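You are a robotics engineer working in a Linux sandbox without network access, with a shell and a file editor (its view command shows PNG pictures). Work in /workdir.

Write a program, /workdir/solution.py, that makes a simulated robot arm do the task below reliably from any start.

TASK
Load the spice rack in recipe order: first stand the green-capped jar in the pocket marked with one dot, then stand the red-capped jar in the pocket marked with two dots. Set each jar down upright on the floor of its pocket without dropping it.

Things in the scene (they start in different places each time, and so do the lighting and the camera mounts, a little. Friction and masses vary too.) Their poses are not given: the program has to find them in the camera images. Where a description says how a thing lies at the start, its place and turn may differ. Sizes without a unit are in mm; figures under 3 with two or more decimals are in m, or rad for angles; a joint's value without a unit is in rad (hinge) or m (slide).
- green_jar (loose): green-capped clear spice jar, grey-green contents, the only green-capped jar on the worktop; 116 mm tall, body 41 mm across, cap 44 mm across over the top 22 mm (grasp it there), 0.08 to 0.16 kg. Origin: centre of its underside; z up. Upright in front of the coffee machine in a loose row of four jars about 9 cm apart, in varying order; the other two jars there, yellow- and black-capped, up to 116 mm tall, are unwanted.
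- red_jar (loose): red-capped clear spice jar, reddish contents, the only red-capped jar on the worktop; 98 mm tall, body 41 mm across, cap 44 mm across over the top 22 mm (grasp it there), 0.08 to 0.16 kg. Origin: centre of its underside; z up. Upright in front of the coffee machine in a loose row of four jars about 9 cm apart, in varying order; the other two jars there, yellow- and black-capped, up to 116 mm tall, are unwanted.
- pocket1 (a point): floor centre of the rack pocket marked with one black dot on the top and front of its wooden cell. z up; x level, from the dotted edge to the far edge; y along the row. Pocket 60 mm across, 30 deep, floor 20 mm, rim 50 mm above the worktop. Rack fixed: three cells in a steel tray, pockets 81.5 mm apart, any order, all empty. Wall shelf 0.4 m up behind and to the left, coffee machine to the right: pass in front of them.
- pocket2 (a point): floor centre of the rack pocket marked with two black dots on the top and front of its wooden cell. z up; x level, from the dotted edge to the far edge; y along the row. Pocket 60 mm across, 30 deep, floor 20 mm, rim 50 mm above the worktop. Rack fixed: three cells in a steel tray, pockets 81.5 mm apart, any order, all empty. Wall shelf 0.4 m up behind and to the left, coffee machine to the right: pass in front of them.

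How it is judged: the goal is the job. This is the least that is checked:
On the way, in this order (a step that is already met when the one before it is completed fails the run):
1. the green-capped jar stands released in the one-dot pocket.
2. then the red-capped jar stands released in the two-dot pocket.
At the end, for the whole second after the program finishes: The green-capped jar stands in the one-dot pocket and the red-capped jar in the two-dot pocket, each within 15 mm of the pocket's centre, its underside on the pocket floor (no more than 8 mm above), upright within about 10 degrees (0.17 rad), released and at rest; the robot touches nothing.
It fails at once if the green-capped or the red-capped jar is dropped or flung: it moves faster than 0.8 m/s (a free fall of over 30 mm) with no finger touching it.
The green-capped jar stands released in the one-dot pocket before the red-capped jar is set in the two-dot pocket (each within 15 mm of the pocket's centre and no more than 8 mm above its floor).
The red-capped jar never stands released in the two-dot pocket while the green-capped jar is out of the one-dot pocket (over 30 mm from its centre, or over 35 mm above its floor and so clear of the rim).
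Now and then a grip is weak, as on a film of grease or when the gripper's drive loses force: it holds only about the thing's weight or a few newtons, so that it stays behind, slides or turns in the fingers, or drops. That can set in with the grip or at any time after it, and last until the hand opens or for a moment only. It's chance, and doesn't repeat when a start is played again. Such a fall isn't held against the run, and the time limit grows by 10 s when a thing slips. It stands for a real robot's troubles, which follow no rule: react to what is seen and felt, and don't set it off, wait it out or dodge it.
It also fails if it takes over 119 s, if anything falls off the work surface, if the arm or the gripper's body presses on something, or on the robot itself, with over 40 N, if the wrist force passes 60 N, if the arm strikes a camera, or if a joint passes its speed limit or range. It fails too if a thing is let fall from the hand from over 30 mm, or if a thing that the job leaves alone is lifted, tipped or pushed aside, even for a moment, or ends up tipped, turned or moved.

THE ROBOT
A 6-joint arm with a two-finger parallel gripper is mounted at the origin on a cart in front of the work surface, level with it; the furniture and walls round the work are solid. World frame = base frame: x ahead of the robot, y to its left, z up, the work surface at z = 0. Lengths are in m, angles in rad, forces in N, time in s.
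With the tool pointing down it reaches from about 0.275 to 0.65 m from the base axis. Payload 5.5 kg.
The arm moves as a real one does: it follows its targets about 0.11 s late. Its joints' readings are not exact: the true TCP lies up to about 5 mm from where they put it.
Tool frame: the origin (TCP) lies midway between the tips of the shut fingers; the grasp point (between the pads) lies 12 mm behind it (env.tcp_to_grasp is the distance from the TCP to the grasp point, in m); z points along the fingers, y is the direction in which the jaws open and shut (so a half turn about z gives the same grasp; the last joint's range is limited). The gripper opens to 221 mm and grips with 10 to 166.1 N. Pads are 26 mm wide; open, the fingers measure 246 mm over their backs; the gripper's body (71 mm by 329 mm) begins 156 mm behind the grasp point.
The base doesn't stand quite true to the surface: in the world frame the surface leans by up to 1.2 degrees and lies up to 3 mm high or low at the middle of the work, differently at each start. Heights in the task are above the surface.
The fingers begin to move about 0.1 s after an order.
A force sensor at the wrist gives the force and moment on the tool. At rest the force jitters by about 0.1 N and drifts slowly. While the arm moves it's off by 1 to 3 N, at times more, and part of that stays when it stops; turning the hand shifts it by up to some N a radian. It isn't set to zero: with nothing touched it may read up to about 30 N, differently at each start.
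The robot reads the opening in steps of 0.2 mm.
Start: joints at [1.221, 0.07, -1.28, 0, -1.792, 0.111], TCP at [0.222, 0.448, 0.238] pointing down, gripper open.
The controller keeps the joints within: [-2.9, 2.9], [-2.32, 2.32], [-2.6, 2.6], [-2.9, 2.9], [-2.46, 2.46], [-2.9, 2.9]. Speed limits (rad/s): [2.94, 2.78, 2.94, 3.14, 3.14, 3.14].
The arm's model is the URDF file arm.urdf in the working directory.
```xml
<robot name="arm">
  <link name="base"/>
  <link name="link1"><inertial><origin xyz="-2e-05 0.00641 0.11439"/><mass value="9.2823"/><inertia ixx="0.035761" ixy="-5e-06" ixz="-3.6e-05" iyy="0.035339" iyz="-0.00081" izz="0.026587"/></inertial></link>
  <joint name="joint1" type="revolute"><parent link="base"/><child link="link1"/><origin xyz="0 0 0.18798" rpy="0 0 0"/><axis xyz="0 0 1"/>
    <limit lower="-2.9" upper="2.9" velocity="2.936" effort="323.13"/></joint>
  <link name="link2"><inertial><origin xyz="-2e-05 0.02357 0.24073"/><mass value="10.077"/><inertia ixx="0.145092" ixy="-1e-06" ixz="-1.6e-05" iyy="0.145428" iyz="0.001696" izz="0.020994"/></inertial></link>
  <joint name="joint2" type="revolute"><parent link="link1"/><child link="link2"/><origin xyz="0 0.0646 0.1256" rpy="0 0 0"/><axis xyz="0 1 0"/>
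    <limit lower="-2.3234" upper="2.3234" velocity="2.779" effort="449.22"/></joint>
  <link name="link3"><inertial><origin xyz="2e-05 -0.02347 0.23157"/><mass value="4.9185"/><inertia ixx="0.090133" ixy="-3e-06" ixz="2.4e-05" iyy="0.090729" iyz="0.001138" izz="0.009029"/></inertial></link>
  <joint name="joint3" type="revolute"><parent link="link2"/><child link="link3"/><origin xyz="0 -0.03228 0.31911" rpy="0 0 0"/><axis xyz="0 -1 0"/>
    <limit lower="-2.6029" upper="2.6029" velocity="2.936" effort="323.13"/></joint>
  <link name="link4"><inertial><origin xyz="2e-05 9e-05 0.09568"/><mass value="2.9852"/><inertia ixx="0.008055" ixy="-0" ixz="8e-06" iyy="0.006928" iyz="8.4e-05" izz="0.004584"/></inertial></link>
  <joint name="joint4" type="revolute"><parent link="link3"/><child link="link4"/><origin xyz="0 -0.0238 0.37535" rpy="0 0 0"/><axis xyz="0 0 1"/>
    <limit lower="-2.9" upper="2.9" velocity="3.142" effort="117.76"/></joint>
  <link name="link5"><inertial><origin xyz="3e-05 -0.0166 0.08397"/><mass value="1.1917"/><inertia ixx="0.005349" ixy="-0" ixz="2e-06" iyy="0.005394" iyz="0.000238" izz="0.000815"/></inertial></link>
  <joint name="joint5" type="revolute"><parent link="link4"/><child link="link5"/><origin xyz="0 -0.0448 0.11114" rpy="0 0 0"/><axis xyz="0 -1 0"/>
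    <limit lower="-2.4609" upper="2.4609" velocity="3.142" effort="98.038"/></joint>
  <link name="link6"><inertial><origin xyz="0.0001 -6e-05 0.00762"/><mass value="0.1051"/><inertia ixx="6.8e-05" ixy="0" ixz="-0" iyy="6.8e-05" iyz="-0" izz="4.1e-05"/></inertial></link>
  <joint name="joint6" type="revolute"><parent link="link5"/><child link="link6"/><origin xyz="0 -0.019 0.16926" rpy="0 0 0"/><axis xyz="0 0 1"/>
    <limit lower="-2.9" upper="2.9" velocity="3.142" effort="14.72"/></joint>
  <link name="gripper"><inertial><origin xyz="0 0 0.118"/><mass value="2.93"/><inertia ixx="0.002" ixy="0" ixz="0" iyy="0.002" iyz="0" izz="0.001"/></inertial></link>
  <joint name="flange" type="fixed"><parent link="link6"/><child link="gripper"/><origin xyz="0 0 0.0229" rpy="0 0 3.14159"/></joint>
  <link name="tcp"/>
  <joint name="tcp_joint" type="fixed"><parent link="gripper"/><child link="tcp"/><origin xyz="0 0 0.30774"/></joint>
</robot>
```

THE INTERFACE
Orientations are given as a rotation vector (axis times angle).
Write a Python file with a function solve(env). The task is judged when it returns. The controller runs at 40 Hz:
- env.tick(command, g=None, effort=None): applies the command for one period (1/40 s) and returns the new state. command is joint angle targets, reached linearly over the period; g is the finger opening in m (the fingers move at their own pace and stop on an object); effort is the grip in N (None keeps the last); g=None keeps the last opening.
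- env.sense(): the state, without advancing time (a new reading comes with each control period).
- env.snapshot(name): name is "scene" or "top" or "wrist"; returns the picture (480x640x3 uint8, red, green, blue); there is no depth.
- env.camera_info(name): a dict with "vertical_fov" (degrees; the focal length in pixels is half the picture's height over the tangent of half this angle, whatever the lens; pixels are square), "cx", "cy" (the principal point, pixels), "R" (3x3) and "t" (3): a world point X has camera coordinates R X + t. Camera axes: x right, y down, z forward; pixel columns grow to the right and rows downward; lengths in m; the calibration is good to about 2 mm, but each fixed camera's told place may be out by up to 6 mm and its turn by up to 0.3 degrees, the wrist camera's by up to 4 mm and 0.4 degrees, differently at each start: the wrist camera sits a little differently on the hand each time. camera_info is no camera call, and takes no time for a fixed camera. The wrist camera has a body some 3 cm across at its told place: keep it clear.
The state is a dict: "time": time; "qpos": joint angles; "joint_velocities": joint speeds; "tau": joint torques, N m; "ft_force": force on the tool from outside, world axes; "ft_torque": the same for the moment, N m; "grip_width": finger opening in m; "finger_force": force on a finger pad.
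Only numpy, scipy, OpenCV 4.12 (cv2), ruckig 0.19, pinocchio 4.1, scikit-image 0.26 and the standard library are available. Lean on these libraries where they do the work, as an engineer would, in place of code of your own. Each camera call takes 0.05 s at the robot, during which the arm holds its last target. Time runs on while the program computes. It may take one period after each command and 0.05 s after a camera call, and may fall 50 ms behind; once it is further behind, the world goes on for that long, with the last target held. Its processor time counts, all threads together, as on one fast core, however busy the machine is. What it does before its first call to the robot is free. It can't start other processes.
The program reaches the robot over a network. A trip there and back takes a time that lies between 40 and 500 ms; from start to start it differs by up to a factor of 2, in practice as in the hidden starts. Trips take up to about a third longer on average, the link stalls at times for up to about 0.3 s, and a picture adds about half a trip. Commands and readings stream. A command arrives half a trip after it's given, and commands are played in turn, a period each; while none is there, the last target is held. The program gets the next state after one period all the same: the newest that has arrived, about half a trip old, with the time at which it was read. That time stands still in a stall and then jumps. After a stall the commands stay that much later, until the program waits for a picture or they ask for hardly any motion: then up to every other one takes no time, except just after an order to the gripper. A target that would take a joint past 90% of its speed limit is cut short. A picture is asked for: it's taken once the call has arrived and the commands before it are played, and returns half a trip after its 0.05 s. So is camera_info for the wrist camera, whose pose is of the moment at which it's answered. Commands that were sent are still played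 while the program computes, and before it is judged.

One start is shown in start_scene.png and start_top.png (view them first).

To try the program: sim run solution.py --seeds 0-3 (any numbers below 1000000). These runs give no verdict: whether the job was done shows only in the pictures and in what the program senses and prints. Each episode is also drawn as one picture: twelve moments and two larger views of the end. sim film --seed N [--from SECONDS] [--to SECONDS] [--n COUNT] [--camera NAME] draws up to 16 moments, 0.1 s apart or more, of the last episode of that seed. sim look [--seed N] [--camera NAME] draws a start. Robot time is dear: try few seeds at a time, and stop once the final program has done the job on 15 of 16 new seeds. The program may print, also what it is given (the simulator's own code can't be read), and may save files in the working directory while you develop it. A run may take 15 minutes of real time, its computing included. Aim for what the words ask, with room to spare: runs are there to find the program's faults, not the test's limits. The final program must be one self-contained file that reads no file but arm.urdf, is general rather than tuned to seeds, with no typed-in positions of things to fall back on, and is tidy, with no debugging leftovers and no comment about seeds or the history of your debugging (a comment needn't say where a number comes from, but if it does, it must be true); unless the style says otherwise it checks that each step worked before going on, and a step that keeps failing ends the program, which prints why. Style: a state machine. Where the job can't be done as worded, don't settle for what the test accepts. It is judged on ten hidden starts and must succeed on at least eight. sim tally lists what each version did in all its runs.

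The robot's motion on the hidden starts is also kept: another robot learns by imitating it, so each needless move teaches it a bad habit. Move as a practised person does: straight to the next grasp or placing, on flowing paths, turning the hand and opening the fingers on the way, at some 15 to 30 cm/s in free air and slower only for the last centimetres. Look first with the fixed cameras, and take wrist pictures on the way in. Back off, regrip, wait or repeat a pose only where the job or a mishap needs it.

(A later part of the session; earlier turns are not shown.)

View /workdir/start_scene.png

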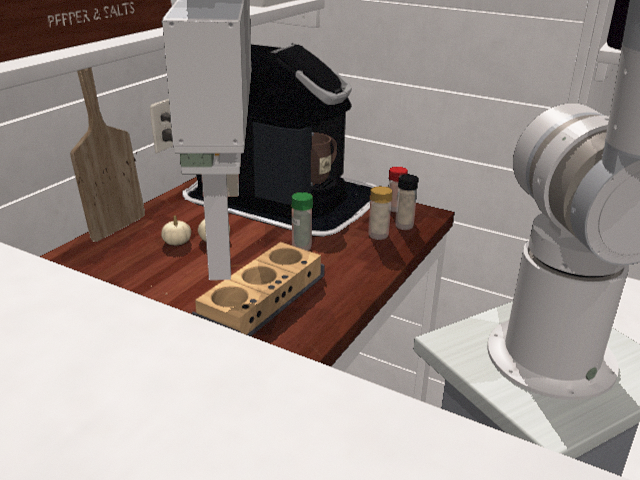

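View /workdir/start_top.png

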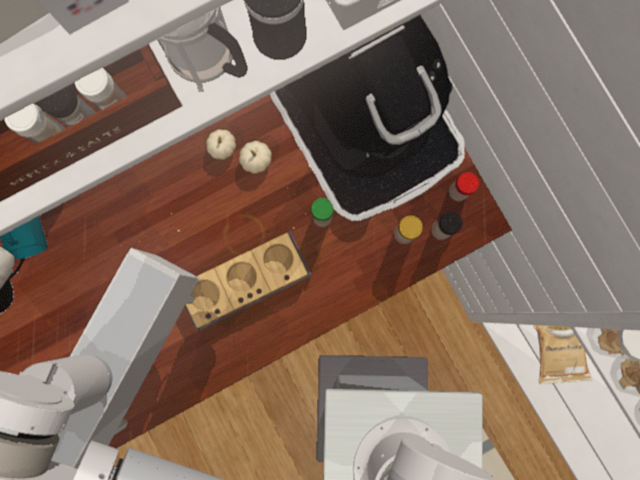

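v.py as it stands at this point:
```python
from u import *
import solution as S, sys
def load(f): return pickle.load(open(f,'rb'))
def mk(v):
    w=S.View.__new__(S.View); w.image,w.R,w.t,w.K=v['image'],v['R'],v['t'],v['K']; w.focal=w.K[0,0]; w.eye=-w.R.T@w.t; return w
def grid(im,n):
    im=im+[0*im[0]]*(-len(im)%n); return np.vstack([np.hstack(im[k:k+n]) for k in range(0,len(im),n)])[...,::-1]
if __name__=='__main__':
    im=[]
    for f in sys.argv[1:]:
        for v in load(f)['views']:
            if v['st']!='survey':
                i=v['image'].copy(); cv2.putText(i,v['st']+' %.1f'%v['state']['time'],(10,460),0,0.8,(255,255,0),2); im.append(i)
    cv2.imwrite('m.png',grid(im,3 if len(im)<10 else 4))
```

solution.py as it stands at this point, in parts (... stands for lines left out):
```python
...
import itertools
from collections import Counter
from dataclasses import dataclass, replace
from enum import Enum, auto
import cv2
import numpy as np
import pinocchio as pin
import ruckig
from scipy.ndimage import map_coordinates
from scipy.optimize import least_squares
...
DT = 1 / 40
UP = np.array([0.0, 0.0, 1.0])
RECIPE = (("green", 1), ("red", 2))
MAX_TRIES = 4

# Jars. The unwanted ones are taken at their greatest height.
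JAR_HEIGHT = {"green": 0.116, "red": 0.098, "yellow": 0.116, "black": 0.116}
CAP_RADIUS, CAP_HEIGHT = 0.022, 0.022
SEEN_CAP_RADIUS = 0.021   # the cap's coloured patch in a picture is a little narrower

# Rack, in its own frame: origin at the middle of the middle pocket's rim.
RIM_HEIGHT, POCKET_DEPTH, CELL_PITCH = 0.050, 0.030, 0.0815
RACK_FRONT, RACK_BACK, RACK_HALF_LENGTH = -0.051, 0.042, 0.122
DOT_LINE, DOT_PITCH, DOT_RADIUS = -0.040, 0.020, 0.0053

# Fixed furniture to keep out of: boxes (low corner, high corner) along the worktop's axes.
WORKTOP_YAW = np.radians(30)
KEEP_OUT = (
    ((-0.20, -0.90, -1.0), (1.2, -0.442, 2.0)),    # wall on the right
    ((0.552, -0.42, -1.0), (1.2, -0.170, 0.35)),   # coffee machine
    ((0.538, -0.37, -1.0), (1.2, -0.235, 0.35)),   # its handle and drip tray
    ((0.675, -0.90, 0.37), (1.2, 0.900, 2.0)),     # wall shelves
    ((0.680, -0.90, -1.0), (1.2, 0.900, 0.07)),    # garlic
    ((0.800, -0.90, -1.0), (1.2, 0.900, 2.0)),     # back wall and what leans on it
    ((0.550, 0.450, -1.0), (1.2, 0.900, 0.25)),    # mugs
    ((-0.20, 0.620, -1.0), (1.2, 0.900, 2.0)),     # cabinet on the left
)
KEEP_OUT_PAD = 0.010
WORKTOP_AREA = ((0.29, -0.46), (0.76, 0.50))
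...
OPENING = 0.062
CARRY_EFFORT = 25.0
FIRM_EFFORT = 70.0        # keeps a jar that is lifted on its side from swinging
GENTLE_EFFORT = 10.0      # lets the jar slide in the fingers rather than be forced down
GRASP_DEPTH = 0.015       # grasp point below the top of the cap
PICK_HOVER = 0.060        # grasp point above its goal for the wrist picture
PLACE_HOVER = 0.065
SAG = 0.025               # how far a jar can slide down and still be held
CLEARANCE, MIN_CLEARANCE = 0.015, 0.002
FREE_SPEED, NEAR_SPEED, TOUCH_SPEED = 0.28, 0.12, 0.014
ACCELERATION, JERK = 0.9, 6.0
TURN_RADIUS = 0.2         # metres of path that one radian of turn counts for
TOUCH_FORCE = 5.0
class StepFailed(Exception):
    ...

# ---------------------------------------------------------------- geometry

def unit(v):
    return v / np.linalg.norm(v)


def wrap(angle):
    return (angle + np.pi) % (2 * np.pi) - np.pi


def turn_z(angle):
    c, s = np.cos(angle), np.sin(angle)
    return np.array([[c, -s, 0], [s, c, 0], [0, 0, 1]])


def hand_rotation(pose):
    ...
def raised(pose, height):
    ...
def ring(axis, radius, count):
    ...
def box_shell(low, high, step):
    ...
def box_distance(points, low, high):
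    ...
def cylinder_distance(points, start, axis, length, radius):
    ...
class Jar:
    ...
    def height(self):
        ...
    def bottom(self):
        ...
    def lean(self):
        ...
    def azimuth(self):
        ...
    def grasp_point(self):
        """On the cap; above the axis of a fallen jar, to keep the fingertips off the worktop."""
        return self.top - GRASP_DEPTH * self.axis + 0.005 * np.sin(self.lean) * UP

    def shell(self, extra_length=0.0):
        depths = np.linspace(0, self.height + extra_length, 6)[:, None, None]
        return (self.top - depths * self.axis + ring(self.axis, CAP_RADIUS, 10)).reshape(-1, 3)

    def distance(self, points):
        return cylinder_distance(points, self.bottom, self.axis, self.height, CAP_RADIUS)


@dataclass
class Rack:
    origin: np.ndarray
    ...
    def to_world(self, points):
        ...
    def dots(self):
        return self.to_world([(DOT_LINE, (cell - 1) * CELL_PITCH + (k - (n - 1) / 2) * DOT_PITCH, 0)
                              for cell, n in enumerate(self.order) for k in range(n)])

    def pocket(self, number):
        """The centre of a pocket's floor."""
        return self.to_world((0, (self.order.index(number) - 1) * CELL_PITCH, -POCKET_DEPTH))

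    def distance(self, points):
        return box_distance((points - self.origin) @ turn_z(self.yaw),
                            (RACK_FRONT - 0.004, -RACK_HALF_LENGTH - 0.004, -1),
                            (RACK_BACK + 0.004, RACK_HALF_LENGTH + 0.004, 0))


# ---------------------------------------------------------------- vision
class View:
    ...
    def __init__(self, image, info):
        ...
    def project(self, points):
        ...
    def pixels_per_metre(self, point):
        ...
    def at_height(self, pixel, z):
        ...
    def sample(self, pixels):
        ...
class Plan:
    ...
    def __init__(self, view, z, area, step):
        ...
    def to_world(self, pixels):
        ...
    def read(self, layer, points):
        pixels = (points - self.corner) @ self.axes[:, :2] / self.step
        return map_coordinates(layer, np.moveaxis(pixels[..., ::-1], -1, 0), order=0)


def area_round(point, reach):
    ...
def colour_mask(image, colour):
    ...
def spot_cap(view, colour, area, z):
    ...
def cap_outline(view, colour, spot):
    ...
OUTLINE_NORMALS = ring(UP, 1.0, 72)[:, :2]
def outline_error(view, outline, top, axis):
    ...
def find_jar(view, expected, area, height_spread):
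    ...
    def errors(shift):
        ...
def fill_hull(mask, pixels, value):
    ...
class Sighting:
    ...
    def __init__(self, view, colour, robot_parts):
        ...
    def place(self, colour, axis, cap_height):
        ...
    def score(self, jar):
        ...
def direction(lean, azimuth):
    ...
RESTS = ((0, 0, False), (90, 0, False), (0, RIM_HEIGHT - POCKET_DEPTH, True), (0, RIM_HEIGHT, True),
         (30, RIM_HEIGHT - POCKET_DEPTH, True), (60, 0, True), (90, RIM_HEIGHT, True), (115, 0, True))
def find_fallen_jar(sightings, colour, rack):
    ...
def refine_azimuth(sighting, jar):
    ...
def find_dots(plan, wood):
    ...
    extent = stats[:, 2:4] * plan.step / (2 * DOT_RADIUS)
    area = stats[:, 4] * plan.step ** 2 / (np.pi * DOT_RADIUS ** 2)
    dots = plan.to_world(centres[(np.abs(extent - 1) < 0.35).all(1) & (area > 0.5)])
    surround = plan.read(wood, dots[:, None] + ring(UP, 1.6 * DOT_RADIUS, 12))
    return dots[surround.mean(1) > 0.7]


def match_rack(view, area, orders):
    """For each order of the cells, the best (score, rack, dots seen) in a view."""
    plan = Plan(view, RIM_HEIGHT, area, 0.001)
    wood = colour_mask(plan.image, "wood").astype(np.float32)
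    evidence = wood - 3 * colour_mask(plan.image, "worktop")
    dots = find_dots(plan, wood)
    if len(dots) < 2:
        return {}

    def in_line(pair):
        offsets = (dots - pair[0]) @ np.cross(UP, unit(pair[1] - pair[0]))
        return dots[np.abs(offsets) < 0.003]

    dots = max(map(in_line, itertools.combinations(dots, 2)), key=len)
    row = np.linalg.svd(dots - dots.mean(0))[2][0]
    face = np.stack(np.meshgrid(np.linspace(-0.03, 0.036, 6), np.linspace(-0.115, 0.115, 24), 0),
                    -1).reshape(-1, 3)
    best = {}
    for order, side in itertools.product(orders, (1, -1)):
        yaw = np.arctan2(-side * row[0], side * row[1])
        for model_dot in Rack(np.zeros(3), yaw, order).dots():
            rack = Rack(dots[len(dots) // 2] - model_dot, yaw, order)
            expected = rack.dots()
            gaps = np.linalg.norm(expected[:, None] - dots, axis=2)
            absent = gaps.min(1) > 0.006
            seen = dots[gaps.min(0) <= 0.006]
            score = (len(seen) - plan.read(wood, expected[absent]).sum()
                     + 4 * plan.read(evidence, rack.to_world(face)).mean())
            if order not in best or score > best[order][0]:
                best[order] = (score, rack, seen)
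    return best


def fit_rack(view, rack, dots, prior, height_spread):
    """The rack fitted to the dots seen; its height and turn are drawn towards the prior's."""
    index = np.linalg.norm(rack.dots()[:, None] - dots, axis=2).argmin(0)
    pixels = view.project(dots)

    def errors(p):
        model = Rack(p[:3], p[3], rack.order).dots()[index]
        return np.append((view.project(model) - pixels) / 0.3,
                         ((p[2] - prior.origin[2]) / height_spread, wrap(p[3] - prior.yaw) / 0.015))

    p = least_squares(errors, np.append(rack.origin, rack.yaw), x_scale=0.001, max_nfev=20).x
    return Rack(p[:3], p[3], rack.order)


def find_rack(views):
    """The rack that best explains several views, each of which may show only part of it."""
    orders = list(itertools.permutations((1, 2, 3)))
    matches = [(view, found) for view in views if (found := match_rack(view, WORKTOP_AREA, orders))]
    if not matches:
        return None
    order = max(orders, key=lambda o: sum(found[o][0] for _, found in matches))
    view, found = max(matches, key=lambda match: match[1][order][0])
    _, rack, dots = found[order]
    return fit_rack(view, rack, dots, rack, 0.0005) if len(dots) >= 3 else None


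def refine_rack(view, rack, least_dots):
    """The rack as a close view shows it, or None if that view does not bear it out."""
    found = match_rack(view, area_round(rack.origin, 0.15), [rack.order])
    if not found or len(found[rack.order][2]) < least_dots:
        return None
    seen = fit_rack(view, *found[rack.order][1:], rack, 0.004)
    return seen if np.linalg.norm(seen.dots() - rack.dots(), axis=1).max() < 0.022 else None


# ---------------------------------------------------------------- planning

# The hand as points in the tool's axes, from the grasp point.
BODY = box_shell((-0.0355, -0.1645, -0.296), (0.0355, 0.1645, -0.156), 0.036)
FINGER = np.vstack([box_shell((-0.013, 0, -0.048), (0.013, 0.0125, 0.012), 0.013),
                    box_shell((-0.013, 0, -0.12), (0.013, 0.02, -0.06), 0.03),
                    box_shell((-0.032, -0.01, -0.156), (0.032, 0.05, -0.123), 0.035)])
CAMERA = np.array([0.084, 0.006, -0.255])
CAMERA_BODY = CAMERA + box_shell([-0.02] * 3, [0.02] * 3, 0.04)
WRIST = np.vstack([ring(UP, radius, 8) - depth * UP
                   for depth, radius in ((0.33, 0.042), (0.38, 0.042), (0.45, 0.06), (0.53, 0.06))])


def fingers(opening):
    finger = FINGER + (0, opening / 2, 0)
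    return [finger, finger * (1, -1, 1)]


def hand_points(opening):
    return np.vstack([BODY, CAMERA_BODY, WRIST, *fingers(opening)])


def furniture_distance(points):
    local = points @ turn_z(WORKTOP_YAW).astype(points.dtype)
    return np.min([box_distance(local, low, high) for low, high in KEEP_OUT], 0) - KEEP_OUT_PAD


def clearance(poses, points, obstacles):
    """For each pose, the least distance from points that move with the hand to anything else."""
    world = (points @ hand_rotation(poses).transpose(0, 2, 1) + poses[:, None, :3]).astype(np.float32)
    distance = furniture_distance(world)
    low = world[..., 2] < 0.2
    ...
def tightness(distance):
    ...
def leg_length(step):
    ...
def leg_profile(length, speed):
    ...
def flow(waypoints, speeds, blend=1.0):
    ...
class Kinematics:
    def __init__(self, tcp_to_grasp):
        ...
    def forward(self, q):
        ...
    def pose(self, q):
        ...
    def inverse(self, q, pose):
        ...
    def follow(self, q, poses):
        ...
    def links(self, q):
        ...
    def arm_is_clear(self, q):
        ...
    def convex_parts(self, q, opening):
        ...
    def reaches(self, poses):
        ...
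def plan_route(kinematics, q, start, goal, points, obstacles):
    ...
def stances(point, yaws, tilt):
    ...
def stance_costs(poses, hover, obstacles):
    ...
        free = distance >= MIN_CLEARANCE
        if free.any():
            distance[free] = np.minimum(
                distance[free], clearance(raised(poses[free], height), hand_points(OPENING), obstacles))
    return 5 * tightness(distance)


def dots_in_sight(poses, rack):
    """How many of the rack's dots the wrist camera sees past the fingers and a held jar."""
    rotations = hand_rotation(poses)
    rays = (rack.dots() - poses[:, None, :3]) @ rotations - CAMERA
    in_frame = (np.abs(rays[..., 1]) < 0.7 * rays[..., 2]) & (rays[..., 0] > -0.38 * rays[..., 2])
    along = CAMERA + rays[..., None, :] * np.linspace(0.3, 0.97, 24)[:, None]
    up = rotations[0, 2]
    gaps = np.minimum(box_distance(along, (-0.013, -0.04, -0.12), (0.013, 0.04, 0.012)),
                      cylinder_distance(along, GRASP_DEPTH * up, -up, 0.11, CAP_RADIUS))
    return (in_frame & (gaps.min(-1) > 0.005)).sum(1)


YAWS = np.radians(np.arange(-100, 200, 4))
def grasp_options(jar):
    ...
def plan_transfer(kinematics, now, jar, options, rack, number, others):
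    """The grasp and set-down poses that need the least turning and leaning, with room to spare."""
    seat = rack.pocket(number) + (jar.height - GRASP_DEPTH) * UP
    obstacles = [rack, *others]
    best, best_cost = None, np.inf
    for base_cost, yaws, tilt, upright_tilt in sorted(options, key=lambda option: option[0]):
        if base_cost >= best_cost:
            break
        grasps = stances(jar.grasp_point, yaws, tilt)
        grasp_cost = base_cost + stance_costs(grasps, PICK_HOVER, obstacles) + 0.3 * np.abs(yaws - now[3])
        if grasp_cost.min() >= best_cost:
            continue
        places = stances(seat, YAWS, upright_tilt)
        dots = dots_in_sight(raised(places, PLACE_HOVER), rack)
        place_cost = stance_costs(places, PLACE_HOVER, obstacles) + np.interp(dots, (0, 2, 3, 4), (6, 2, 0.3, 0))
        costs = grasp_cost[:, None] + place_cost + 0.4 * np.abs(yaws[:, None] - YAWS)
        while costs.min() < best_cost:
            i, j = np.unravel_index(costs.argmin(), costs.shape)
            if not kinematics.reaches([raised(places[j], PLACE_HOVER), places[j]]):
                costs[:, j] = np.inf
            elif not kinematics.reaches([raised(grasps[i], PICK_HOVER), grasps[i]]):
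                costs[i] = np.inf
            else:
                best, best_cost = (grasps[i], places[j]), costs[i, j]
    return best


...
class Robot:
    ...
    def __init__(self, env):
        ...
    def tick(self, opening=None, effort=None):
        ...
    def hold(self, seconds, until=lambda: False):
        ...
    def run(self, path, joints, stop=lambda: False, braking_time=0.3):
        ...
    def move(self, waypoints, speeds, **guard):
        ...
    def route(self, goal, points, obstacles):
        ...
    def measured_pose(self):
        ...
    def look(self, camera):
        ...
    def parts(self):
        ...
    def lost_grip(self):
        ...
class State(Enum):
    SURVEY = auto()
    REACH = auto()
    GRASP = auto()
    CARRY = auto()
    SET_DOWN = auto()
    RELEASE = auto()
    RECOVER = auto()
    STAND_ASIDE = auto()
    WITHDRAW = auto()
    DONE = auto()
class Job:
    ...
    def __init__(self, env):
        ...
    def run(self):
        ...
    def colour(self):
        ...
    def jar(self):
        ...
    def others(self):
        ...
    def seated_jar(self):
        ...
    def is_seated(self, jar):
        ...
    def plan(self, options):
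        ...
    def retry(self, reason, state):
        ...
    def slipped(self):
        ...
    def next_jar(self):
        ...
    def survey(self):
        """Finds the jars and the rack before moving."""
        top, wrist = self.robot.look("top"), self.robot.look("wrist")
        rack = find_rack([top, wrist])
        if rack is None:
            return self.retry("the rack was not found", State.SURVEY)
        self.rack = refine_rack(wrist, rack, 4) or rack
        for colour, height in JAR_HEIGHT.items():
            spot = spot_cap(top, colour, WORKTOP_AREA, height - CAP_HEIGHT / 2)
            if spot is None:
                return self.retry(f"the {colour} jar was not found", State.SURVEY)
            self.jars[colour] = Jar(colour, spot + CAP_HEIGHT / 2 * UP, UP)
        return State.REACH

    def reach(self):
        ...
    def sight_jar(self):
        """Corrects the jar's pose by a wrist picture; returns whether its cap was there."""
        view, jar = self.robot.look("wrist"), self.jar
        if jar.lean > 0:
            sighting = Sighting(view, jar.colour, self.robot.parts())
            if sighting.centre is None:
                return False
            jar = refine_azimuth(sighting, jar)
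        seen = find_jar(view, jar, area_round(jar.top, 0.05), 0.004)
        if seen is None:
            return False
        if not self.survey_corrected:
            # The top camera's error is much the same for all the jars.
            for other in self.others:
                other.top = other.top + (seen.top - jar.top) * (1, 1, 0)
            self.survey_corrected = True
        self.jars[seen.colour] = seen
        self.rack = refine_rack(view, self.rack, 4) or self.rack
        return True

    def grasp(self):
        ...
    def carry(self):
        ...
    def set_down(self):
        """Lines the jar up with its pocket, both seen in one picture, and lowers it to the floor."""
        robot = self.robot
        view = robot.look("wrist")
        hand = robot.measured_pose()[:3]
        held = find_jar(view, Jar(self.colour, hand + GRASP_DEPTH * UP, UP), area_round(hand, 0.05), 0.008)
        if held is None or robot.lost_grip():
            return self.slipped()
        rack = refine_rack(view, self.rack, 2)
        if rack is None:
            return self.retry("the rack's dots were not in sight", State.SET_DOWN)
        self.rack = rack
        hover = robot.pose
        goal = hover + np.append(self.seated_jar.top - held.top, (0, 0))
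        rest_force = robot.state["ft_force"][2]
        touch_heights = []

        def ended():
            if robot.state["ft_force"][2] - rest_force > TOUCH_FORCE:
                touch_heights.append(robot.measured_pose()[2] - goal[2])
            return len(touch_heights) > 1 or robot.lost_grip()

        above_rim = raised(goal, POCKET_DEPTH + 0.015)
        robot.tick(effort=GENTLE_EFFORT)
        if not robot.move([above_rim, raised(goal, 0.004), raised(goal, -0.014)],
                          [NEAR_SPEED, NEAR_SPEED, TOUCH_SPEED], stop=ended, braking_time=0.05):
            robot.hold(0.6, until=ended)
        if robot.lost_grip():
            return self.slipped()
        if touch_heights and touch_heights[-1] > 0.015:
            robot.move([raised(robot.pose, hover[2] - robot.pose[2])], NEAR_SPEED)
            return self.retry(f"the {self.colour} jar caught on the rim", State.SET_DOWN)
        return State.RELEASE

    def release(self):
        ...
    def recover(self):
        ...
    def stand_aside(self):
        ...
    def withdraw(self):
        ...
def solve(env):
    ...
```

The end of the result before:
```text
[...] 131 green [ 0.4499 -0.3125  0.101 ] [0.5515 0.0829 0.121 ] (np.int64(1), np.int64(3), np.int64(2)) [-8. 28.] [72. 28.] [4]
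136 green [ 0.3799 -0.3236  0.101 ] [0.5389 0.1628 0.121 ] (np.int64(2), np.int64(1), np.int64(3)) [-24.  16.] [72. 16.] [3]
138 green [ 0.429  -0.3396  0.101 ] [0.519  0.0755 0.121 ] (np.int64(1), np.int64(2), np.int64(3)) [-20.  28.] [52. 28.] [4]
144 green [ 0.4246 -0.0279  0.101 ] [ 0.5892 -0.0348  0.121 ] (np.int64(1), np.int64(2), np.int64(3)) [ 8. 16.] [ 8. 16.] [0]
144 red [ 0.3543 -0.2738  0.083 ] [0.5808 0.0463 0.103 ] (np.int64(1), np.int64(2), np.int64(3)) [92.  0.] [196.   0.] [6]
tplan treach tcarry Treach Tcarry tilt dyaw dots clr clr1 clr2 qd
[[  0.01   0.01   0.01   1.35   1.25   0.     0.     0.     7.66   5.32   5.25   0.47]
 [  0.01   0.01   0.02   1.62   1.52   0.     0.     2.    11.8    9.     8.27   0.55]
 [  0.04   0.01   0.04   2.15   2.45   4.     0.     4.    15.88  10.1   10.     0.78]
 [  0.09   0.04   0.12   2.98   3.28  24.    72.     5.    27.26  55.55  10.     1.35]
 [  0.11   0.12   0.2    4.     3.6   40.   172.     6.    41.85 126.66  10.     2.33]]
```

```bash
cd /workdir; cat > ed.py <<'E'
s=open('solution.py').read()
def rep(a,b):
    global s
    assert s.count(a)==1,(s.count(a),a); s=s.replace(a,b)
def between(a,b,new):
    global s
    i=s.index(a); j=s.index(b,i) if b else len(s); s=s[:i]+new+s[j:]
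def save(): open('solution.py','w').write(s)
E
python - <<'E'
from ed import *
rep("RIM_HEIGHT, POCKET_DEPTH, CELL_PITCH = 0.050, 0.030, 0.0815","RIM_HEIGHT, POCKET_DEPTH, POCKET_RADIUS, CELL_PITCH = 0.050, 0.030, 0.030, 0.0815")
rep('''    def distance(self, points):
        return box_distance((points - self.origin)''','''    def edges(self):
        """Points on the edges of the top face, and the level directions in which it gets darker."""
        x, y = np.eye(3)[:2]
        along = np.linspace(-0.97, 0.97, 40)[:, None] * RACK_HALF_LENGTH * y
        across = np.linspace(RACK_FRONT + 0.004, RACK_BACK - 0.004, 20)[:, None] * x
        points = [along + RACK_FRONT * x, along + RACK_BACK * x,
                  across - RACK_HALF_LENGTH * y, across + RACK_HALF_LENGTH * y]
        normals = [np.tile(normal, (len(side), 1)) for side, normal in zip(points, (-x, x, -y, y))]
        circles = [(cell * CELL_PITCH * y, POCKET_RADIUS, 36) for cell in (-1, 0, 1)]
        circles += [(dot, DOT_RADIUS, 8) for dot in Rack(np.zeros(3), 0, self.order).dots()]
        for centre, radius, count in circles:
            points.append(centre + ring(UP, radius, count))
            normals.append(-ring(UP, 1, count))
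        return self.to_world(np.vstack(points)), np.vstack(normals) @ turn_z(self.yaw).T

    def distance(self, points):
        return box_distance((points - self.origin)''')
rep('''        pixels = (points - self.corner) @ self.axes[:, :2] / self.step
        return map_coordinates(layer, np.moveaxis(pixels[..., ::-1], -1, 0), order=0)''','''        pixels = (points - self.corner) @ self.axes[:, :2] / self.step
        return map_coordinates(layer, np.moveaxis(pixels[..., ::-1], -1, 0), order=1)''')
between("def fit_rack","# -------",'''def find_rack(views):
    """The rack that best explains several views, each of which may show only part of it."""
    matches = [found for view in views if (found := match_rack(view))]
    if not matches:
        return None
    order = max(matches[0], key=lambda o: sum(found[o][0] for found in matches))
    score, rack = max((found[order] for found in matches), key=lambda match: match[0])
    return rack if score > 3.5 else None


def refine_rack(view, rack):
    """The rack with its edges fitted to a close view, or None if too few of them show."""
    plan = Plan(view, rack.origin[2], area_round(rack.origin, 0.17), 0.001)
    brightness = cv2.GaussianBlur(np.log(plan.image[..., 1] + np.float32(30)), (0, 0), 0.7)
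    brightness[plan.image.max(2) == 0] = np.nan
    points, normals = rack.edges()

    def darkening(at, normals):
        drop = plan.read(brightness, at - 0.001 * normals) - plan.read(brightness, at + 0.001 * normals)
        return np.nan_to_num(drop).clip(0, None)

    shifts = np.stack(np.meshgrid(*[np.arange(-0.018, 0.019, 0.002)] * 2, 0), -1).reshape(-1, 3)
    shift = shifts[darkening(points + shifts[:, None], normals).clip(0, 0.15).sum(1).argmax()]
    offsets = np.arange(-0.004, 0.0041, 0.00025)
    profiles = darkening((points + shift)[:, None] + offsets[:, None] * normals[:, None], normals[:, None])
    peaks = profiles.argmax(1)
    clear = (profiles.max(1) > 0.08) & (peaks > 1) & (peaks < len(offsets) - 2)
    if clear.sum() < 30:
        return None
    weights = (profiles - 0.6 * profiles.max(1, keepdims=True)).clip(0, None)[clear]
    points, normals = points[clear], normals[clear]
    rays = points + shift + (weights @ offsets / weights.sum(1))[:, None] * normals - view.eye

    def errors(p):
        """In millimetres, with a pull towards the height and turn known so far."""
        model = (points - rack.origin) @ turn_z(p[3]).T + rack.origin + p[:3]
        seen = view.eye + rays * (model[0, 2] - view.eye[2]) / rays[0, 2]
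        return np.append(1000 * ((seen - model) * normals).sum(1), (p[2] / 0.008, p[3] / 0.03))

    fit = least_squares(errors, np.append(shift, 0), loss="cauchy", f_scale=0.6,
                        x_scale=(0.001, 0.001, 0.003, 0.01), max_nfev=15, ftol=1e-3)
    inliers = normals[np.abs(fit.fun[:-2]) < 1, :2]
    if np.linalg.eigvalsh(inliers.T @ inliers)[0] < 12:
        return None
    return Rack(rack.origin + fit.x[:3], rack.yaw + fit.x[3], rack.order)


''')
rep('''def match_rack(view, area, orders):
    """For each order of the cells, the best (score, rack, dots seen) in a view."""
    plan = Plan(view, RIM_HEIGHT, area, 0.001)''','''def match_rack(view):
    """For each order of the cells, the best (score, rack) that the dots in a view allow."""
    plan = Plan(view, RIM_HEIGHT, WORKTOP_AREA, 0.001)''')
rep("itertools.product(orders, (1, -1))","itertools.product(itertools.permutations((1, 2, 3)), (1, -1))")
rep("""            seen = dots[gaps.min(0) <= 0.006]
            score = (len(seen) -""","""            score = ((~absent).sum() -""")
rep("(score, rack, seen)","(score, rack)")
rep("def wrap(angle):\n    return (angle + np.pi) % (2 * np.pi) - np.pi\n\n\n","")
between("def dots_in_sight","YAWS =","")
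rep("""        dots = dots_in_sight(raised(places, PLACE_HOVER), rack)
        place_cost = stance_costs(places, PLACE_HOVER, obstacles) + np.interp(dots, (0, 2, 3, 4), (6, 2, 0.3, 0))
""","""        place_cost = stance_costs(places, PLACE_HOVER, obstacles)
""")
rep("refine_rack(wrist, rack, 4)","refine_rack(wrist, rack)")
rep("        self.rack = refine_rack(view, self.rack, 4) or self.rack\n","")
rep("refine_rack(view, self.rack, 2)","refine_rack(view, self.rack)")
rep("the rack's dots were not in sight","the rack was not under the hand")
save()
E
cat > t.py <<'E'
from v import *
import time
im=[]
sets=[[S.View(d['top'],d['top_i']),S.View(d['wrist'],d['wrist_i'])] for d in D]+[[mk(v) for v in load(f)['views']] for f in sorted(glob.glob('data/r_*'))]
for V in sets:
    rack=S.find_rack(V[:2]); print('--',rack.origin,round(rack.yaw,3),rack.order,[sorted([round(x[0],1) for x in S.match_rack(v).values()])[::-1] for v in V[:2]] and '')
    for v in V[1:]:
        t=time.process_time(); r=S.refine_rack(v,rack); t=time.process_time()-t
        print('  ',r and (r.origin,round(r.yaw,3)),round(t,3))
        if r and v.focal<500:
            p,n=r.edges(); c=v.project(r.origin).astype(int)
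            M=np.float32([[2,0,320-2*c[0]],[0,2,200-2*c[1]]]); i=cv2.warpAffine(v.image,M,(640,400))
            for a in v.project(p): cv2.circle(i,tuple((M@np.r_[a,1]).round().astype(int)),1,(0,0,255),-1)
            im.append(i)
cv2.imwrite('m.png',grid(im[:16],4))
E
OMP_NUM_THREADS=1 python t.py
```

View /workdir/m.png

```text
-- [0.4149 0.3629 0.05  ] 0.662 (2, 3, 1) 
   (array([0.4149, 0.3629, 0.05  ]), np.float64(0.662)) 0.017
-- [0.4132 0.3868 0.05  ] 0.413 (3, 1, 2) 
   (array([0.4028, 0.3811, 0.0538]), np.float64(0.422)) 0.017
-- [0.3516 0.3702 0.05  ] 0.56 (1, 2, 3) 
   (array([0.3457, 0.3738, 0.0536]), np.float64(0.563)) 0.016
-- [0.39   0.3113 0.05  ] 0.433 (2, 1, 3) 
   (array([0.3802, 0.3035, 0.0536]), np.float64(0.435)) 0.017
-- [0.4036 0.2876 0.05  ] 0.481 (3, 1, 2) 
   (array([0.3995, 0.2887, 0.0578]), np.float64(0.486)) 0.018
-- [0.4848 0.3538 0.05  ] 0.426 (2, 3, 1) 
   (array([0.4845, 0.3514, 0.0492]), np.float64(0.441)) 0.017
-- [0.368  0.2136 0.05  ] 0.513 (2, 1, 3) 
   None 0.016
-- [0.4365 0.4278 0.05  ] 0.476 (1, 2, 3) 
   (array([0.4365, 0.4278, 0.05  ]), np.float64(0.476)) 0.016
-- [0.4149 0.3629 0.05  ] 0.662 (2, 3, 1) 
   (array([0.4149, 0.3629, 0.05  ]), np.float64(0.662)) 0.016
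   (array([0.4129, 0.3636, 0.0573]), np.float64(0.663)) 0.015
   (array([0.4143, 0.3656, 0.0502]), np.float64(0.66)) 0.016
   (array([0.4151, 0.3653, 0.0474]), np.float64(0.659)) 0.016
   (array([0.4151, 0.3652, 0.0482]), np.float64(0.659)) 0.017
   (array([0.4168, 0.3724, 0.0585]), np.float64(0.657)) 0.015
   (array([0.4339, 0.3626, 0.0405]), np.float64(0.652)) 0.015
-- [0.4132 0.3868 0.05  ] 0.412 (3, 1, 2) 
   (array([0.4028, 0.3811, 0.0538]), np.float64(0.422)) 0.019
   (array([0.4001, 0.3836, 0.0557]), np.float64(0.42)) 0.015
   (array([0.4015, 0.3831, 0.0561]), np.float64(0.42)) 0.016
   (array([0.4021, 0.383 , 0.0551]), np.float64(0.418)) 0.016
   None 0.013
   (array([0.4028, 0.3835, 0.0553]), np.float64(0.423)) 0.016
   (array([0.4028, 0.3828, 0.0542]), np.float64(0.423)) 0.016
```

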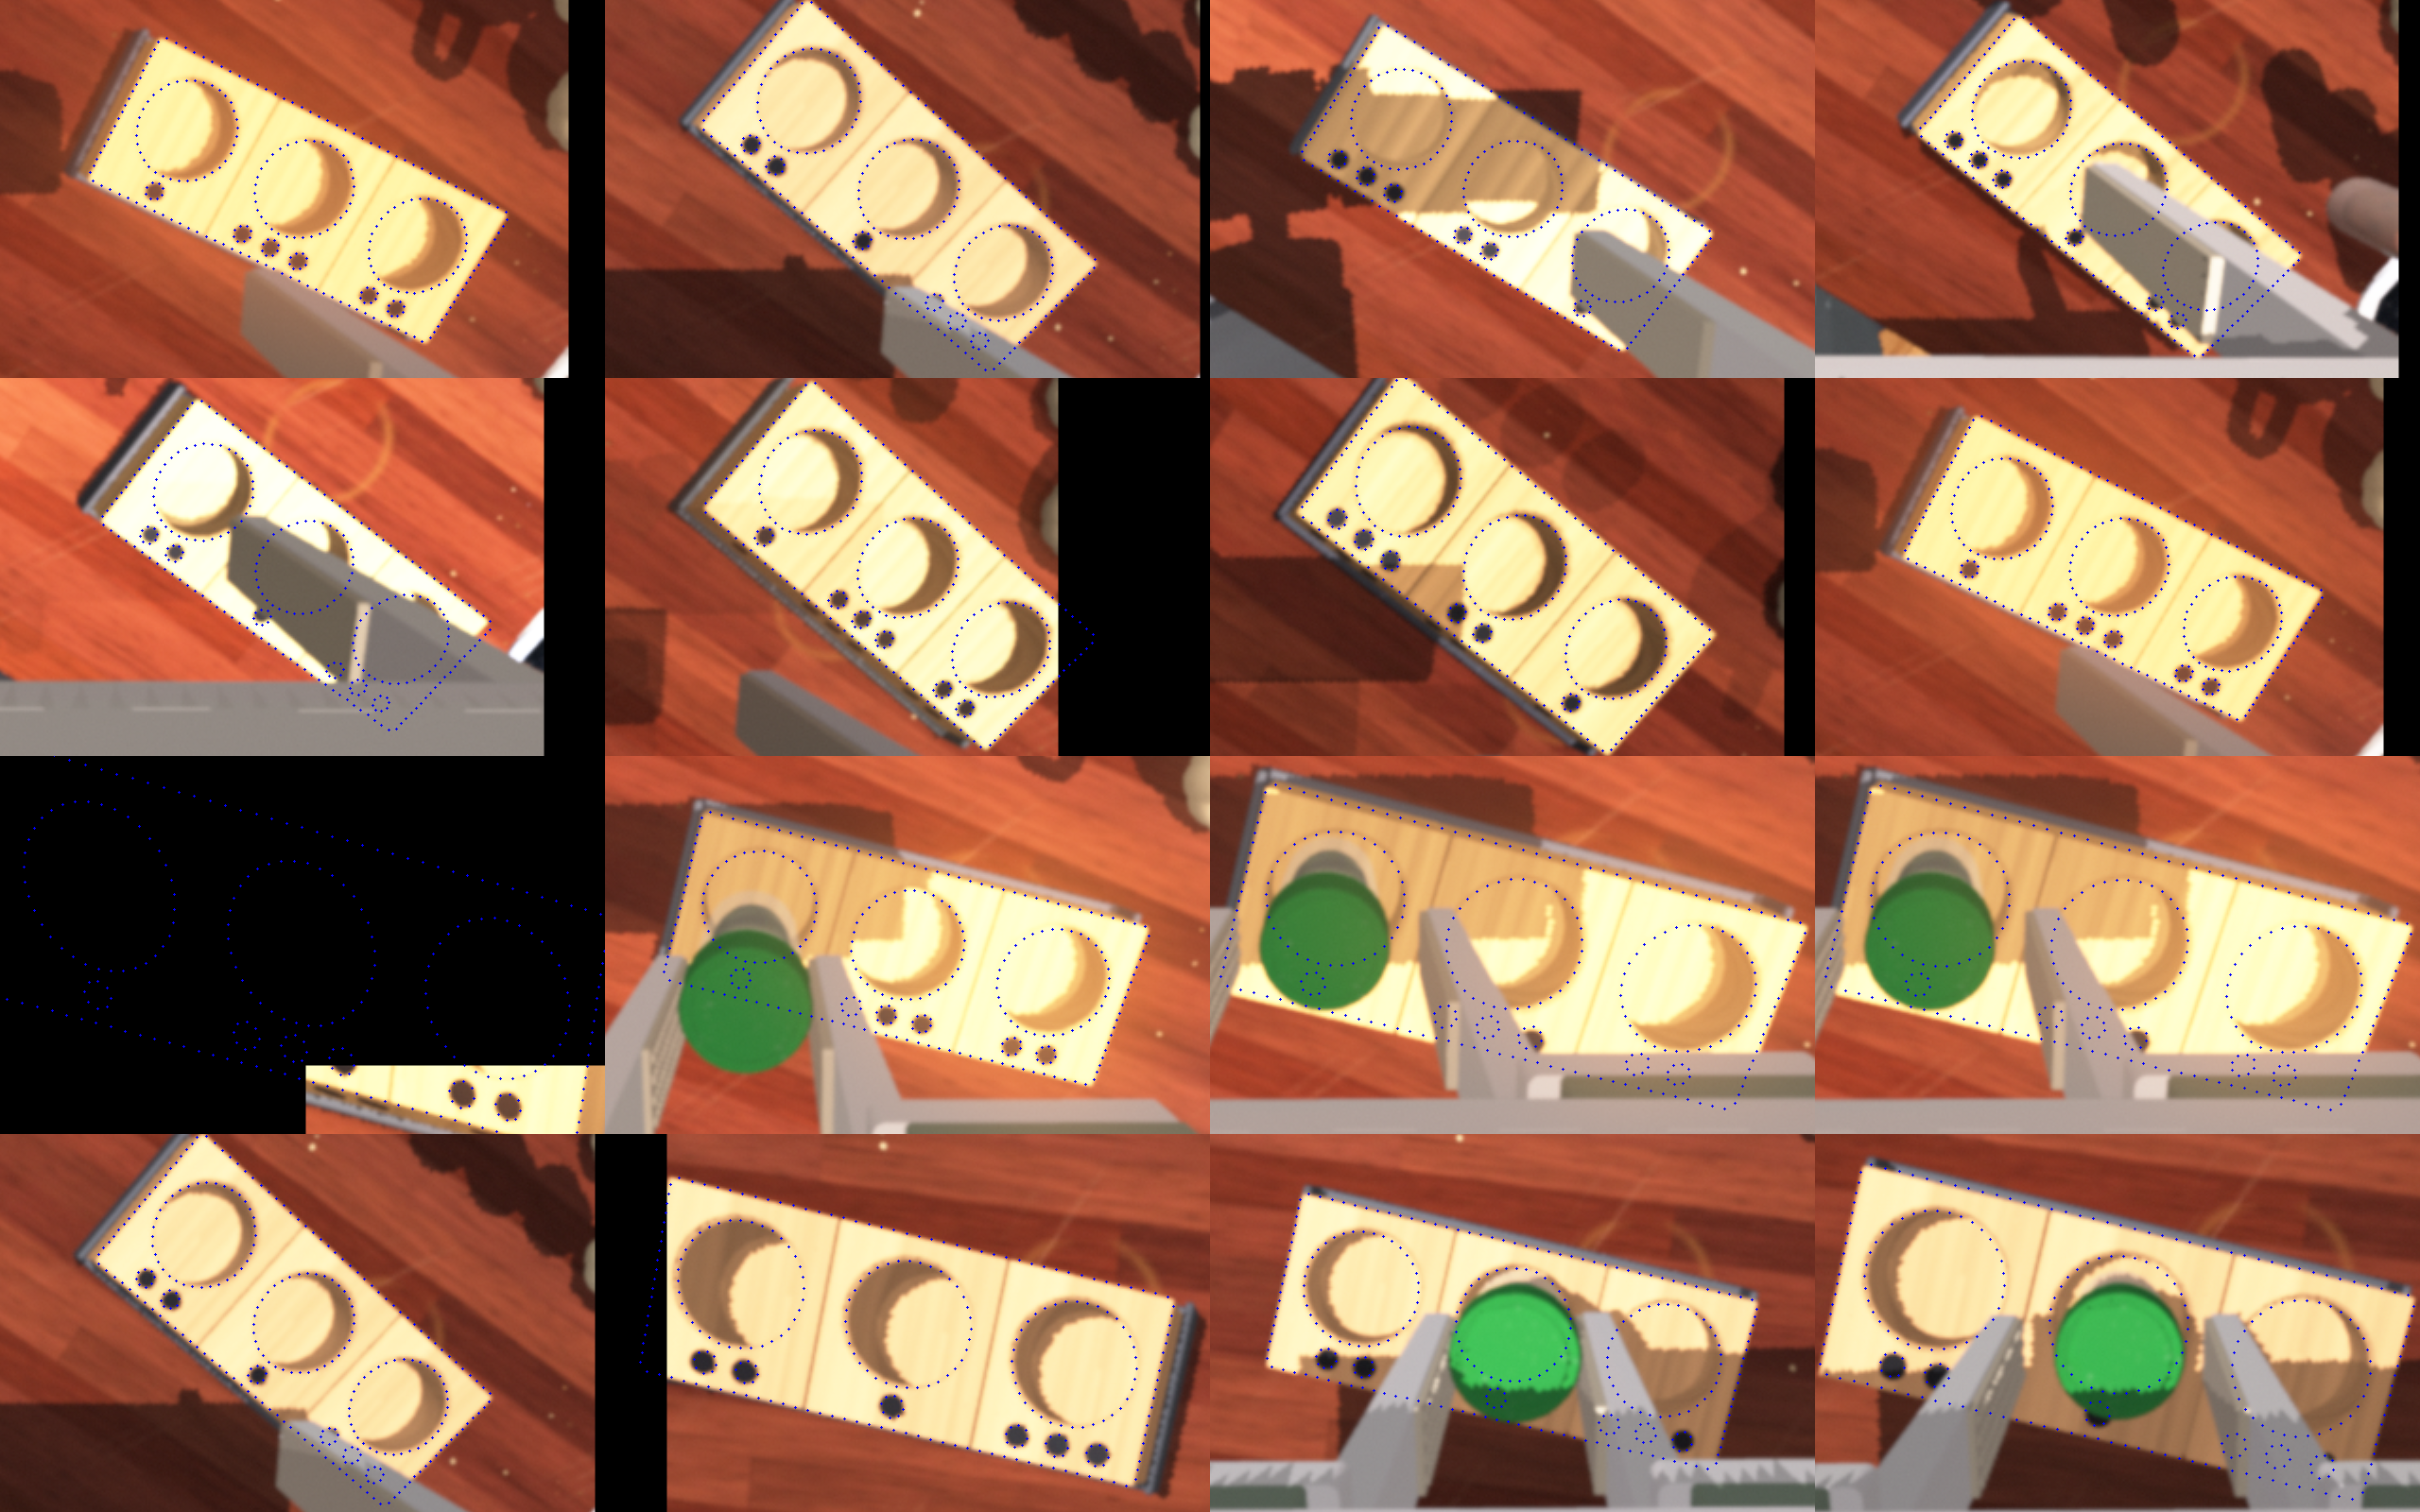

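```bash
cd /workdir; python - <<'E'
from ed import *
between("    points, normals = points[clear], normals[clear]","    inliers =",'''    origin, points, normals = rack.origin + shift, points[clear] + shift, normals[clear]
    rays = points + (weights @ offsets / weights.sum(1))[:, None] * normals - view.eye

    def errors(p):
        """In millimetres, for a shift, a turn and a bloom of the bright wood; the last three stay small."""
        model = (points - origin) @ turn_z(p[3]).T + origin + p[:3]
        seen = view.eye + rays * (model[0, 2] - view.eye[2]) / rays[0, 2]
        return np.append(1000 * (((seen - model) * normals).sum(1) - p[4]), p[2:] / (0.008, 0.03, 0.001))

    fit = least_squares(errors, np.zeros(5), loss="cauchy", f_scale=0.6,
                        x_scale=(0.002, 0.002, 0.005, 0.02, 0.001), max_nfev=15, ftol=1e-3)
''')
rep("fit.fun[:-2]","fit.fun[:-3]")
rep("Rack(rack.origin + fit.x[:3]","Rack(origin + fit.x[:3]")
save()
E
OMP_NUM_THREADS=1 python t.py | tail -18; sed -i 's/S.dots_in_sight([^]]*\],rack)\[0\]/4/g; s/,S.dots_in_sight([^]]*\],rack))/)/' mc.py; OMP_NUM_THREADS=1 python mc.py 0 200 v;  cat solution.py wrap.py > dev.py; sim run dev.py --seeds 2-5
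```

```text
-- [0.4365 0.4278 0.05  ] 0.476 (1, 2, 3) 
   (array([0.4349, 0.429 , 0.0551]), np.float64(0.477)) 0.019
-- [0.4149 0.3629 0.05  ] 0.662 (2, 3, 1) 
   (array([0.4149, 0.362 , 0.0473]), np.float64(0.666)) 0.019
   (array([0.4123, 0.3659, 0.0534]), np.float64(0.663)) 0.02
   (array([0.414 , 0.3646, 0.0483]), np.float64(0.661)) 0.017
   (array([0.4151, 0.3641, 0.0465]), np.float64(0.669)) 0.019
   (array([0.4152, 0.3641, 0.0465]), np.float64(0.669)) 0.018
   (array([0.4173, 0.3732, 0.0538]), np.float64(0.656)) 0.02
   (array([0.4393, 0.36  , 0.037 ]), np.float64(0.652)) 0.017
-- [0.4132 0.3868 0.05  ] 0.412 (3, 1, 2) 
   (array([0.4034, 0.3802, 0.0514]), np.float64(0.422)) 0.021
   (array([0.3999, 0.3838, 0.0554]), np.float64(0.421)) 0.019
   (array([0.4014, 0.383 , 0.0557]), np.float64(0.421)) 0.017
   (array([0.4021, 0.383 , 0.0545]), np.float64(0.416)) 0.017
   None 0.014
   (array([0.4028, 0.3833, 0.0549]), np.float64(0.424)) 0.017
   (array([0.4028, 0.3828, 0.0542]), np.float64(0.423)) 0.016
3 red plan nograsp [ 0.4319 -0.3516  0.098 ] [0.4378 0.0332 0.02  ]   [array([-0.0383, -0.0533])]
59 green plan nograsp [ 0.415  -0.3629  0.116 ] [0.5589 0.1561 0.02  ]   [array([-0.0589, -0.0221])]
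164 green plan nograsp [ 0.403  -0.3053  0.116 ] [ 0.591  -0.0413  0.02  ]   [array([-0.0163,  0.0958]), array([-0.0408, -0.0499])]
177 green plan nograsp [ 0.4432 -0.3782  0.116 ] [0.5616 0.2419 0.02  ]   [array([-0.0648, -0.0215])]
tplan treach tcarry Treach Tcarry tilt dyaw dots clr clr1 clr2 qd
[[  0.01   0.01   0.01   1.23   1.25   0.     0.     4.     2.29   5.24   6.66   0.48]
 [  0.01   0.01   0.01   1.6    1.38   0.     0.     4.    12.72   9.     9.24   0.56]
 [  0.02   0.01   0.03   2.08   2.42   4.     0.     4.    15.7    9.81  10.     0.77]
 [  0.04   0.03   0.09   2.9    3.21  25.6   17.6    4.    23.61  37.79  10.     1.16]
 [  0.07   0.08   0.17   3.28   3.55  40.    52.     4.    43.39 126.66  10.     2.41]]
seed 2: ran (23.25 s, 0.23 s of it while the program computed)
  peaks (forces smoothed over 0.04 s; joint_speed as a share of its limit): {'wrist_N': 33.92, 'joint_speed': 0.31}
  printed:
      1.0 survey    pose [0.2222 0.4476 0.2494] [64. -0.] w 0.2211 ff 0.0 fz -10.4 [ 0.54   -0.0393  0.116 ] 
      4.0 reach     pose [ 0.54   -0.0393  0.161 ] [-8. 24.] w 0.0620 ff 0.0 fz -11.7 [ 0.54   -0.0393  0.116 ] 
      6.0 grasp     pose [ 0.5297 -0.0395  0.0904] [-8. 24.] w 0.0432 ff 25.4 fz -10.8 [ 0.5297 -0.0395  0.1054] 
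      8.5 carry     pose [0.381  0.3013 0.1858] [-8. 24.] w 0.0432 ff 25.0 fz -9.4 [ 0.5297 -0.0395  0.1054] 
     11.0 set_down  pose [0.3803 0.3062 0.1087] [-8. 24.] w 0.0435 ff 9.9 fz 1.4 [ 0.5297 -0.0395  0.1054] [0.38   0.3052 0.1365]
     11.8 release   pose [0.3803 0.3062 0.1087] [-8. 24.] w 0.0618 ff 0.0 fz -10.3 [0.5365 0.2047 0.098 ] 
     13.5 reach     pose [0.5365 0.2047 0.143 ] [-4. 12.] w 0.0620 ff 0.0 fz -10.9 [0.5365 0.2047 0.098 ] 
     15.5 grasp     pose [0.5342 0.2007 0.0771] [-4. 12.] w 0.0432 ff 25.0 fz -10.9 [0.5342 0.2007 0.0921] 
     17.2 carry     pose [0.4139 0.2311 0.1685] [-12.  12.] w 0.0432 ff 25.0 fz -9.0 [0.5342 0.2007 0.0921] 
     20.3 set_down  pose [0.414  0.2343 0.0948] [-12.  12.] w 0.0435 ff 9.9 fz 4.7 [0.5342 0.2007 0.0921] [0.4143 0.233  0.1221]
     21.0 release   pose [0.414  0.2343 0.0948] [-12.  12.] w 0.0620 ff 0.0 fz -10.4 None 
     21.7 withdraw  pose [0.414  0.2343 0.1598] [-12.  12.] w 0.0620 ff 0.0 fz -9.0 None 
    Both jars stand in their pockets.
    data/r_22125260.pkl
seed 3: ran (22.72 s, 0.14 s of it while the program computed)
  peaks (forces smoothed over 0.04 s; joint_speed as a share of its limit): {'wrist_N': 49.61, 'joint_speed': 0.27}
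  printed:
      0.8 survey    pose [0.2222 0.4476 0.2494] [64. -0.] w 0.2211 ff 0.0 fz 0.3 [ 0.5123 -0.0114  0.116 ] 
      3.5 reach     pose [ 0.5123 -0.0114  0.161 ] [0. 8.] w 0.0620 ff 0.0 fz -0.4 [ 0.5123 -0.0114  0.116 ] 
      5.3 grasp     pose [ 0.5095 -0.004   0.1019] [0. 8.] w 0.0435 ff 25.0 fz 3.6 [ 0.5095 -0.004   0.1169] 
      7.7 carry     pose [0.3902 0.3034 0.1852] [0. 8.] w 0.0435 ff 25.0 fz 1.5 [ 0.5095 -0.004   0.1169] 
      9.7 set_down  pose [0.3907 0.3068 0.1163] [0. 8.] w 0.0435 ff 10.0 fz 20.2 [ 0.5095 -0.004   0.1169] [0.3911 0.3061 0.1343]
     10.3 release   pose [0.3907 0.3068 0.1163] [0. 8.] w 0.0618 ff 0.0 fz 0.3 [ 0.4583 -0.0913  0.098 ] 
     12.7 reach     pose [ 0.4583 -0.0913  0.143 ] [-32.   0.] w 0.0620 ff 0.0 fz -0.3 [ 0.4583 -0.0913  0.098 ] 
     14.5 grasp     pose [ 0.4585 -0.0922  0.0811] [-32.   0.] w 0.0432 ff 24.9 fz 0.4 [ 0.4585 -0.0922  0.0961] 
     17.6 carry     pose [0.3475 0.3749 0.1663] [-32.   0.] w 0.0432 ff 25.0 fz -2.1 [ 0.4585 -0.0922  0.0961] 
     19.9 set_down  pose [0.3485 0.3741 0.0961] [-32.   0.] w 0.0435 ff 10.0 fz 20.7 [ 0.4585 -0.0922  0.0961] [0.3483 0.3738 0.1166]
     20.5 release   pose [0.3485 0.3741 0.0961] [-32.   0.] w 0.0618 ff 0.0 fz -0.0 None 
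     21.2 withdraw  pose [0.3485 0.3741 0.1611] [-32.   0.] w 0.0620 ff 0.0 fz 1.2 None 
    Both jars stand in their pockets.
    data/r_22125265.pkl
seed 4: ran (22.69 s, 0.27 s of it while the program computed)
  peaks (forces smoothed over 0.04 s; joint_speed as a share of its limit): {'wrist_N': 31.01, 'joint_speed': 0.32}
  printed:
      0.9 survey    pose [0.2222 0.4476 0.2494] [64. -0.] w 0.2211 ff 0.0 fz -2.6 [ 0.4516 -0.0741  0.116 ] 
      3.9 reach     pose [ 0.4516 -0.0741  0.161 ] [-8. 16.] w 0.0620 ff 0.0 fz -4.4 [ 0.4516 -0.0741  0.116 ] 
      5.9 grasp     pose [ 0.4553 -0.0741  0.0961] [-8. 16.] w 0.0430 ff 25.1 fz -3.8 [ 0.4553 -0.0741  0.1111] 
      8.9 carry     pose [0.4517 0.4239 0.1806] [ 8. 16.] w 0.0430 ff 25.0 fz -4.7 [ 0.4553 -0.0741  0.1111] 
     11.2 set_down  pose [0.4508 0.4239 0.1085] [ 8. 16.] w 0.0435 ff 10.0 fz 11.2 [ 0.4553 -0.0741  0.1111] [0.4528 0.424  0.1338]
     11.9 release   pose [0.4508 0.4239 0.1085] [ 8. 16.] w 0.0618 ff 0.0 fz -3.0 [0.4109 0.2028 0.098 ] 
     13.6 reach     pose [0.4109 0.2028 0.143 ] [ 8. 16.] w 0.0620 ff 0.0 fz -5.1 [0.4109 0.2028 0.098 ] 
     15.6 grasp     pose [0.4096 0.2008 0.0712] [ 8. 16.] w 0.0428 ff 25.0 fz -1.8 [0.4096 0.2008 0.0862] 
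     17.3 carry     pose [0.522  0.2764 0.1658] [ 8. 16.] w 0.0428 ff 25.0 fz -2.2 [0.4096 0.2008 0.0862] 
     19.8 set_down  pose [0.5202 0.2776 0.0839] [ 8. 16.] w 0.0430 ff 10.0 fz 9.2 [0.4096 0.2008 0.0862] [0.5211 0.2777 0.1158]
     20.4 release   pose [0.5202 0.2776 0.0839] [ 8. 16.] w 0.0618 ff 0.0 fz -3.2 None 
     21.2 withdraw  pose [0.5202 0.2776 0.1489] [ 8. 16.] w 0.0620 ff 0.0 fz -2.7 None 
    Both jars stand in their pockets.
    data/r_22125257.pkl
seed 5: ran (25.05 s, 0.26 s of it while the program computed)
  peaks (forces smoothed over 0.04 s; joint_speed as a share of its limit): {'wrist_N': 46.7, 'joint_speed': 0.36}
  printed:
      1.2 survey    pose [0.2222 0.4476 0.2494] [64. -0.] w 0.2211 ff 0.0 fz -1.6 [0.4532 0.003  0.116 ] 
      3.6 reach     pose [0.4532 0.003  0.161 ] [60. -0.] w 0.0620 ff 0.0 fz -2.9 [0.4532 0.003  0.116 ] 
      5.7 grasp     pose [0.4538 0.0065 0.0949] [60.  0.] w 0.0432 ff 25.0 fz -1.5 [0.4538 0.0065 0.1099] 
      8.2 carry     pose [0.4017 0.2851 0.1847] [60.  0.] w 0.0432 ff 25.0 fz 0.9 [0.4538 0.0065 0.1099] 
     10.5 set_down  pose [0.4018 0.2897 0.1128] [60.  0.] w 0.0435 ff 9.9 fz 20.8 [0.4538 0.0065 0.1099] [0.4006 0.289  0.1352]
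     11.3 release   pose [0.4018 0.2897 0.1128] [60.  0.] w 0.0620 ff 0.0 fz -1.7 [ 0.5676 -0.0987  0.098 ] 
     14.3 reach     pose [ 0.5676 -0.0987  0.143 ] [-20.  40.] w 0.0620 ff 0.0 fz -2.4 [ 0.5676 -0.0987  0.098 ] 
     16.5 grasp     pose [ 0.5715 -0.1055  0.0697] [-20.  40.] w 0.0430 ff 25.0 fz -1.3 [ 0.5715 -0.1055  0.0847] 
     19.9 carry     pose [0.3623 0.3609 0.1672] [-20.  40.] w 0.0430 ff 25.0 fz -1.8 [ 0.5715 -0.1055  0.0847] 
     22.0 set_down  pose [0.3669 0.3543 0.0922] [-20.  40.] w 0.0435 ff 9.9 fz 9.1 [ 0.5715 -0.1055  0.0847] [0.3678 0.354  0.1182]
     22.7 release   pose [0.3669 0.3543 0.0922] [-20.  40.] w 0.0620 ff 0.0 fz -1.5 None 
     23.5 withdraw  pose [0.3669 0.3543 0.1572] [-20.  40.] w 0.0620 ff 0.0 fz -3.1 None 
    Both jars stand in their pockets.
    data/r_22125256.pkl
seed 2 drawn, picture: /workdir/pics/film_14_2.png
seed 3 drawn, picture: /workdir/pics/film_14_3.png
seed 4 drawn, picture: /workdir/pics/film_14_4.png
seed 5 drawn, picture: /workdir/pics/film_14_5.png
4 run
```

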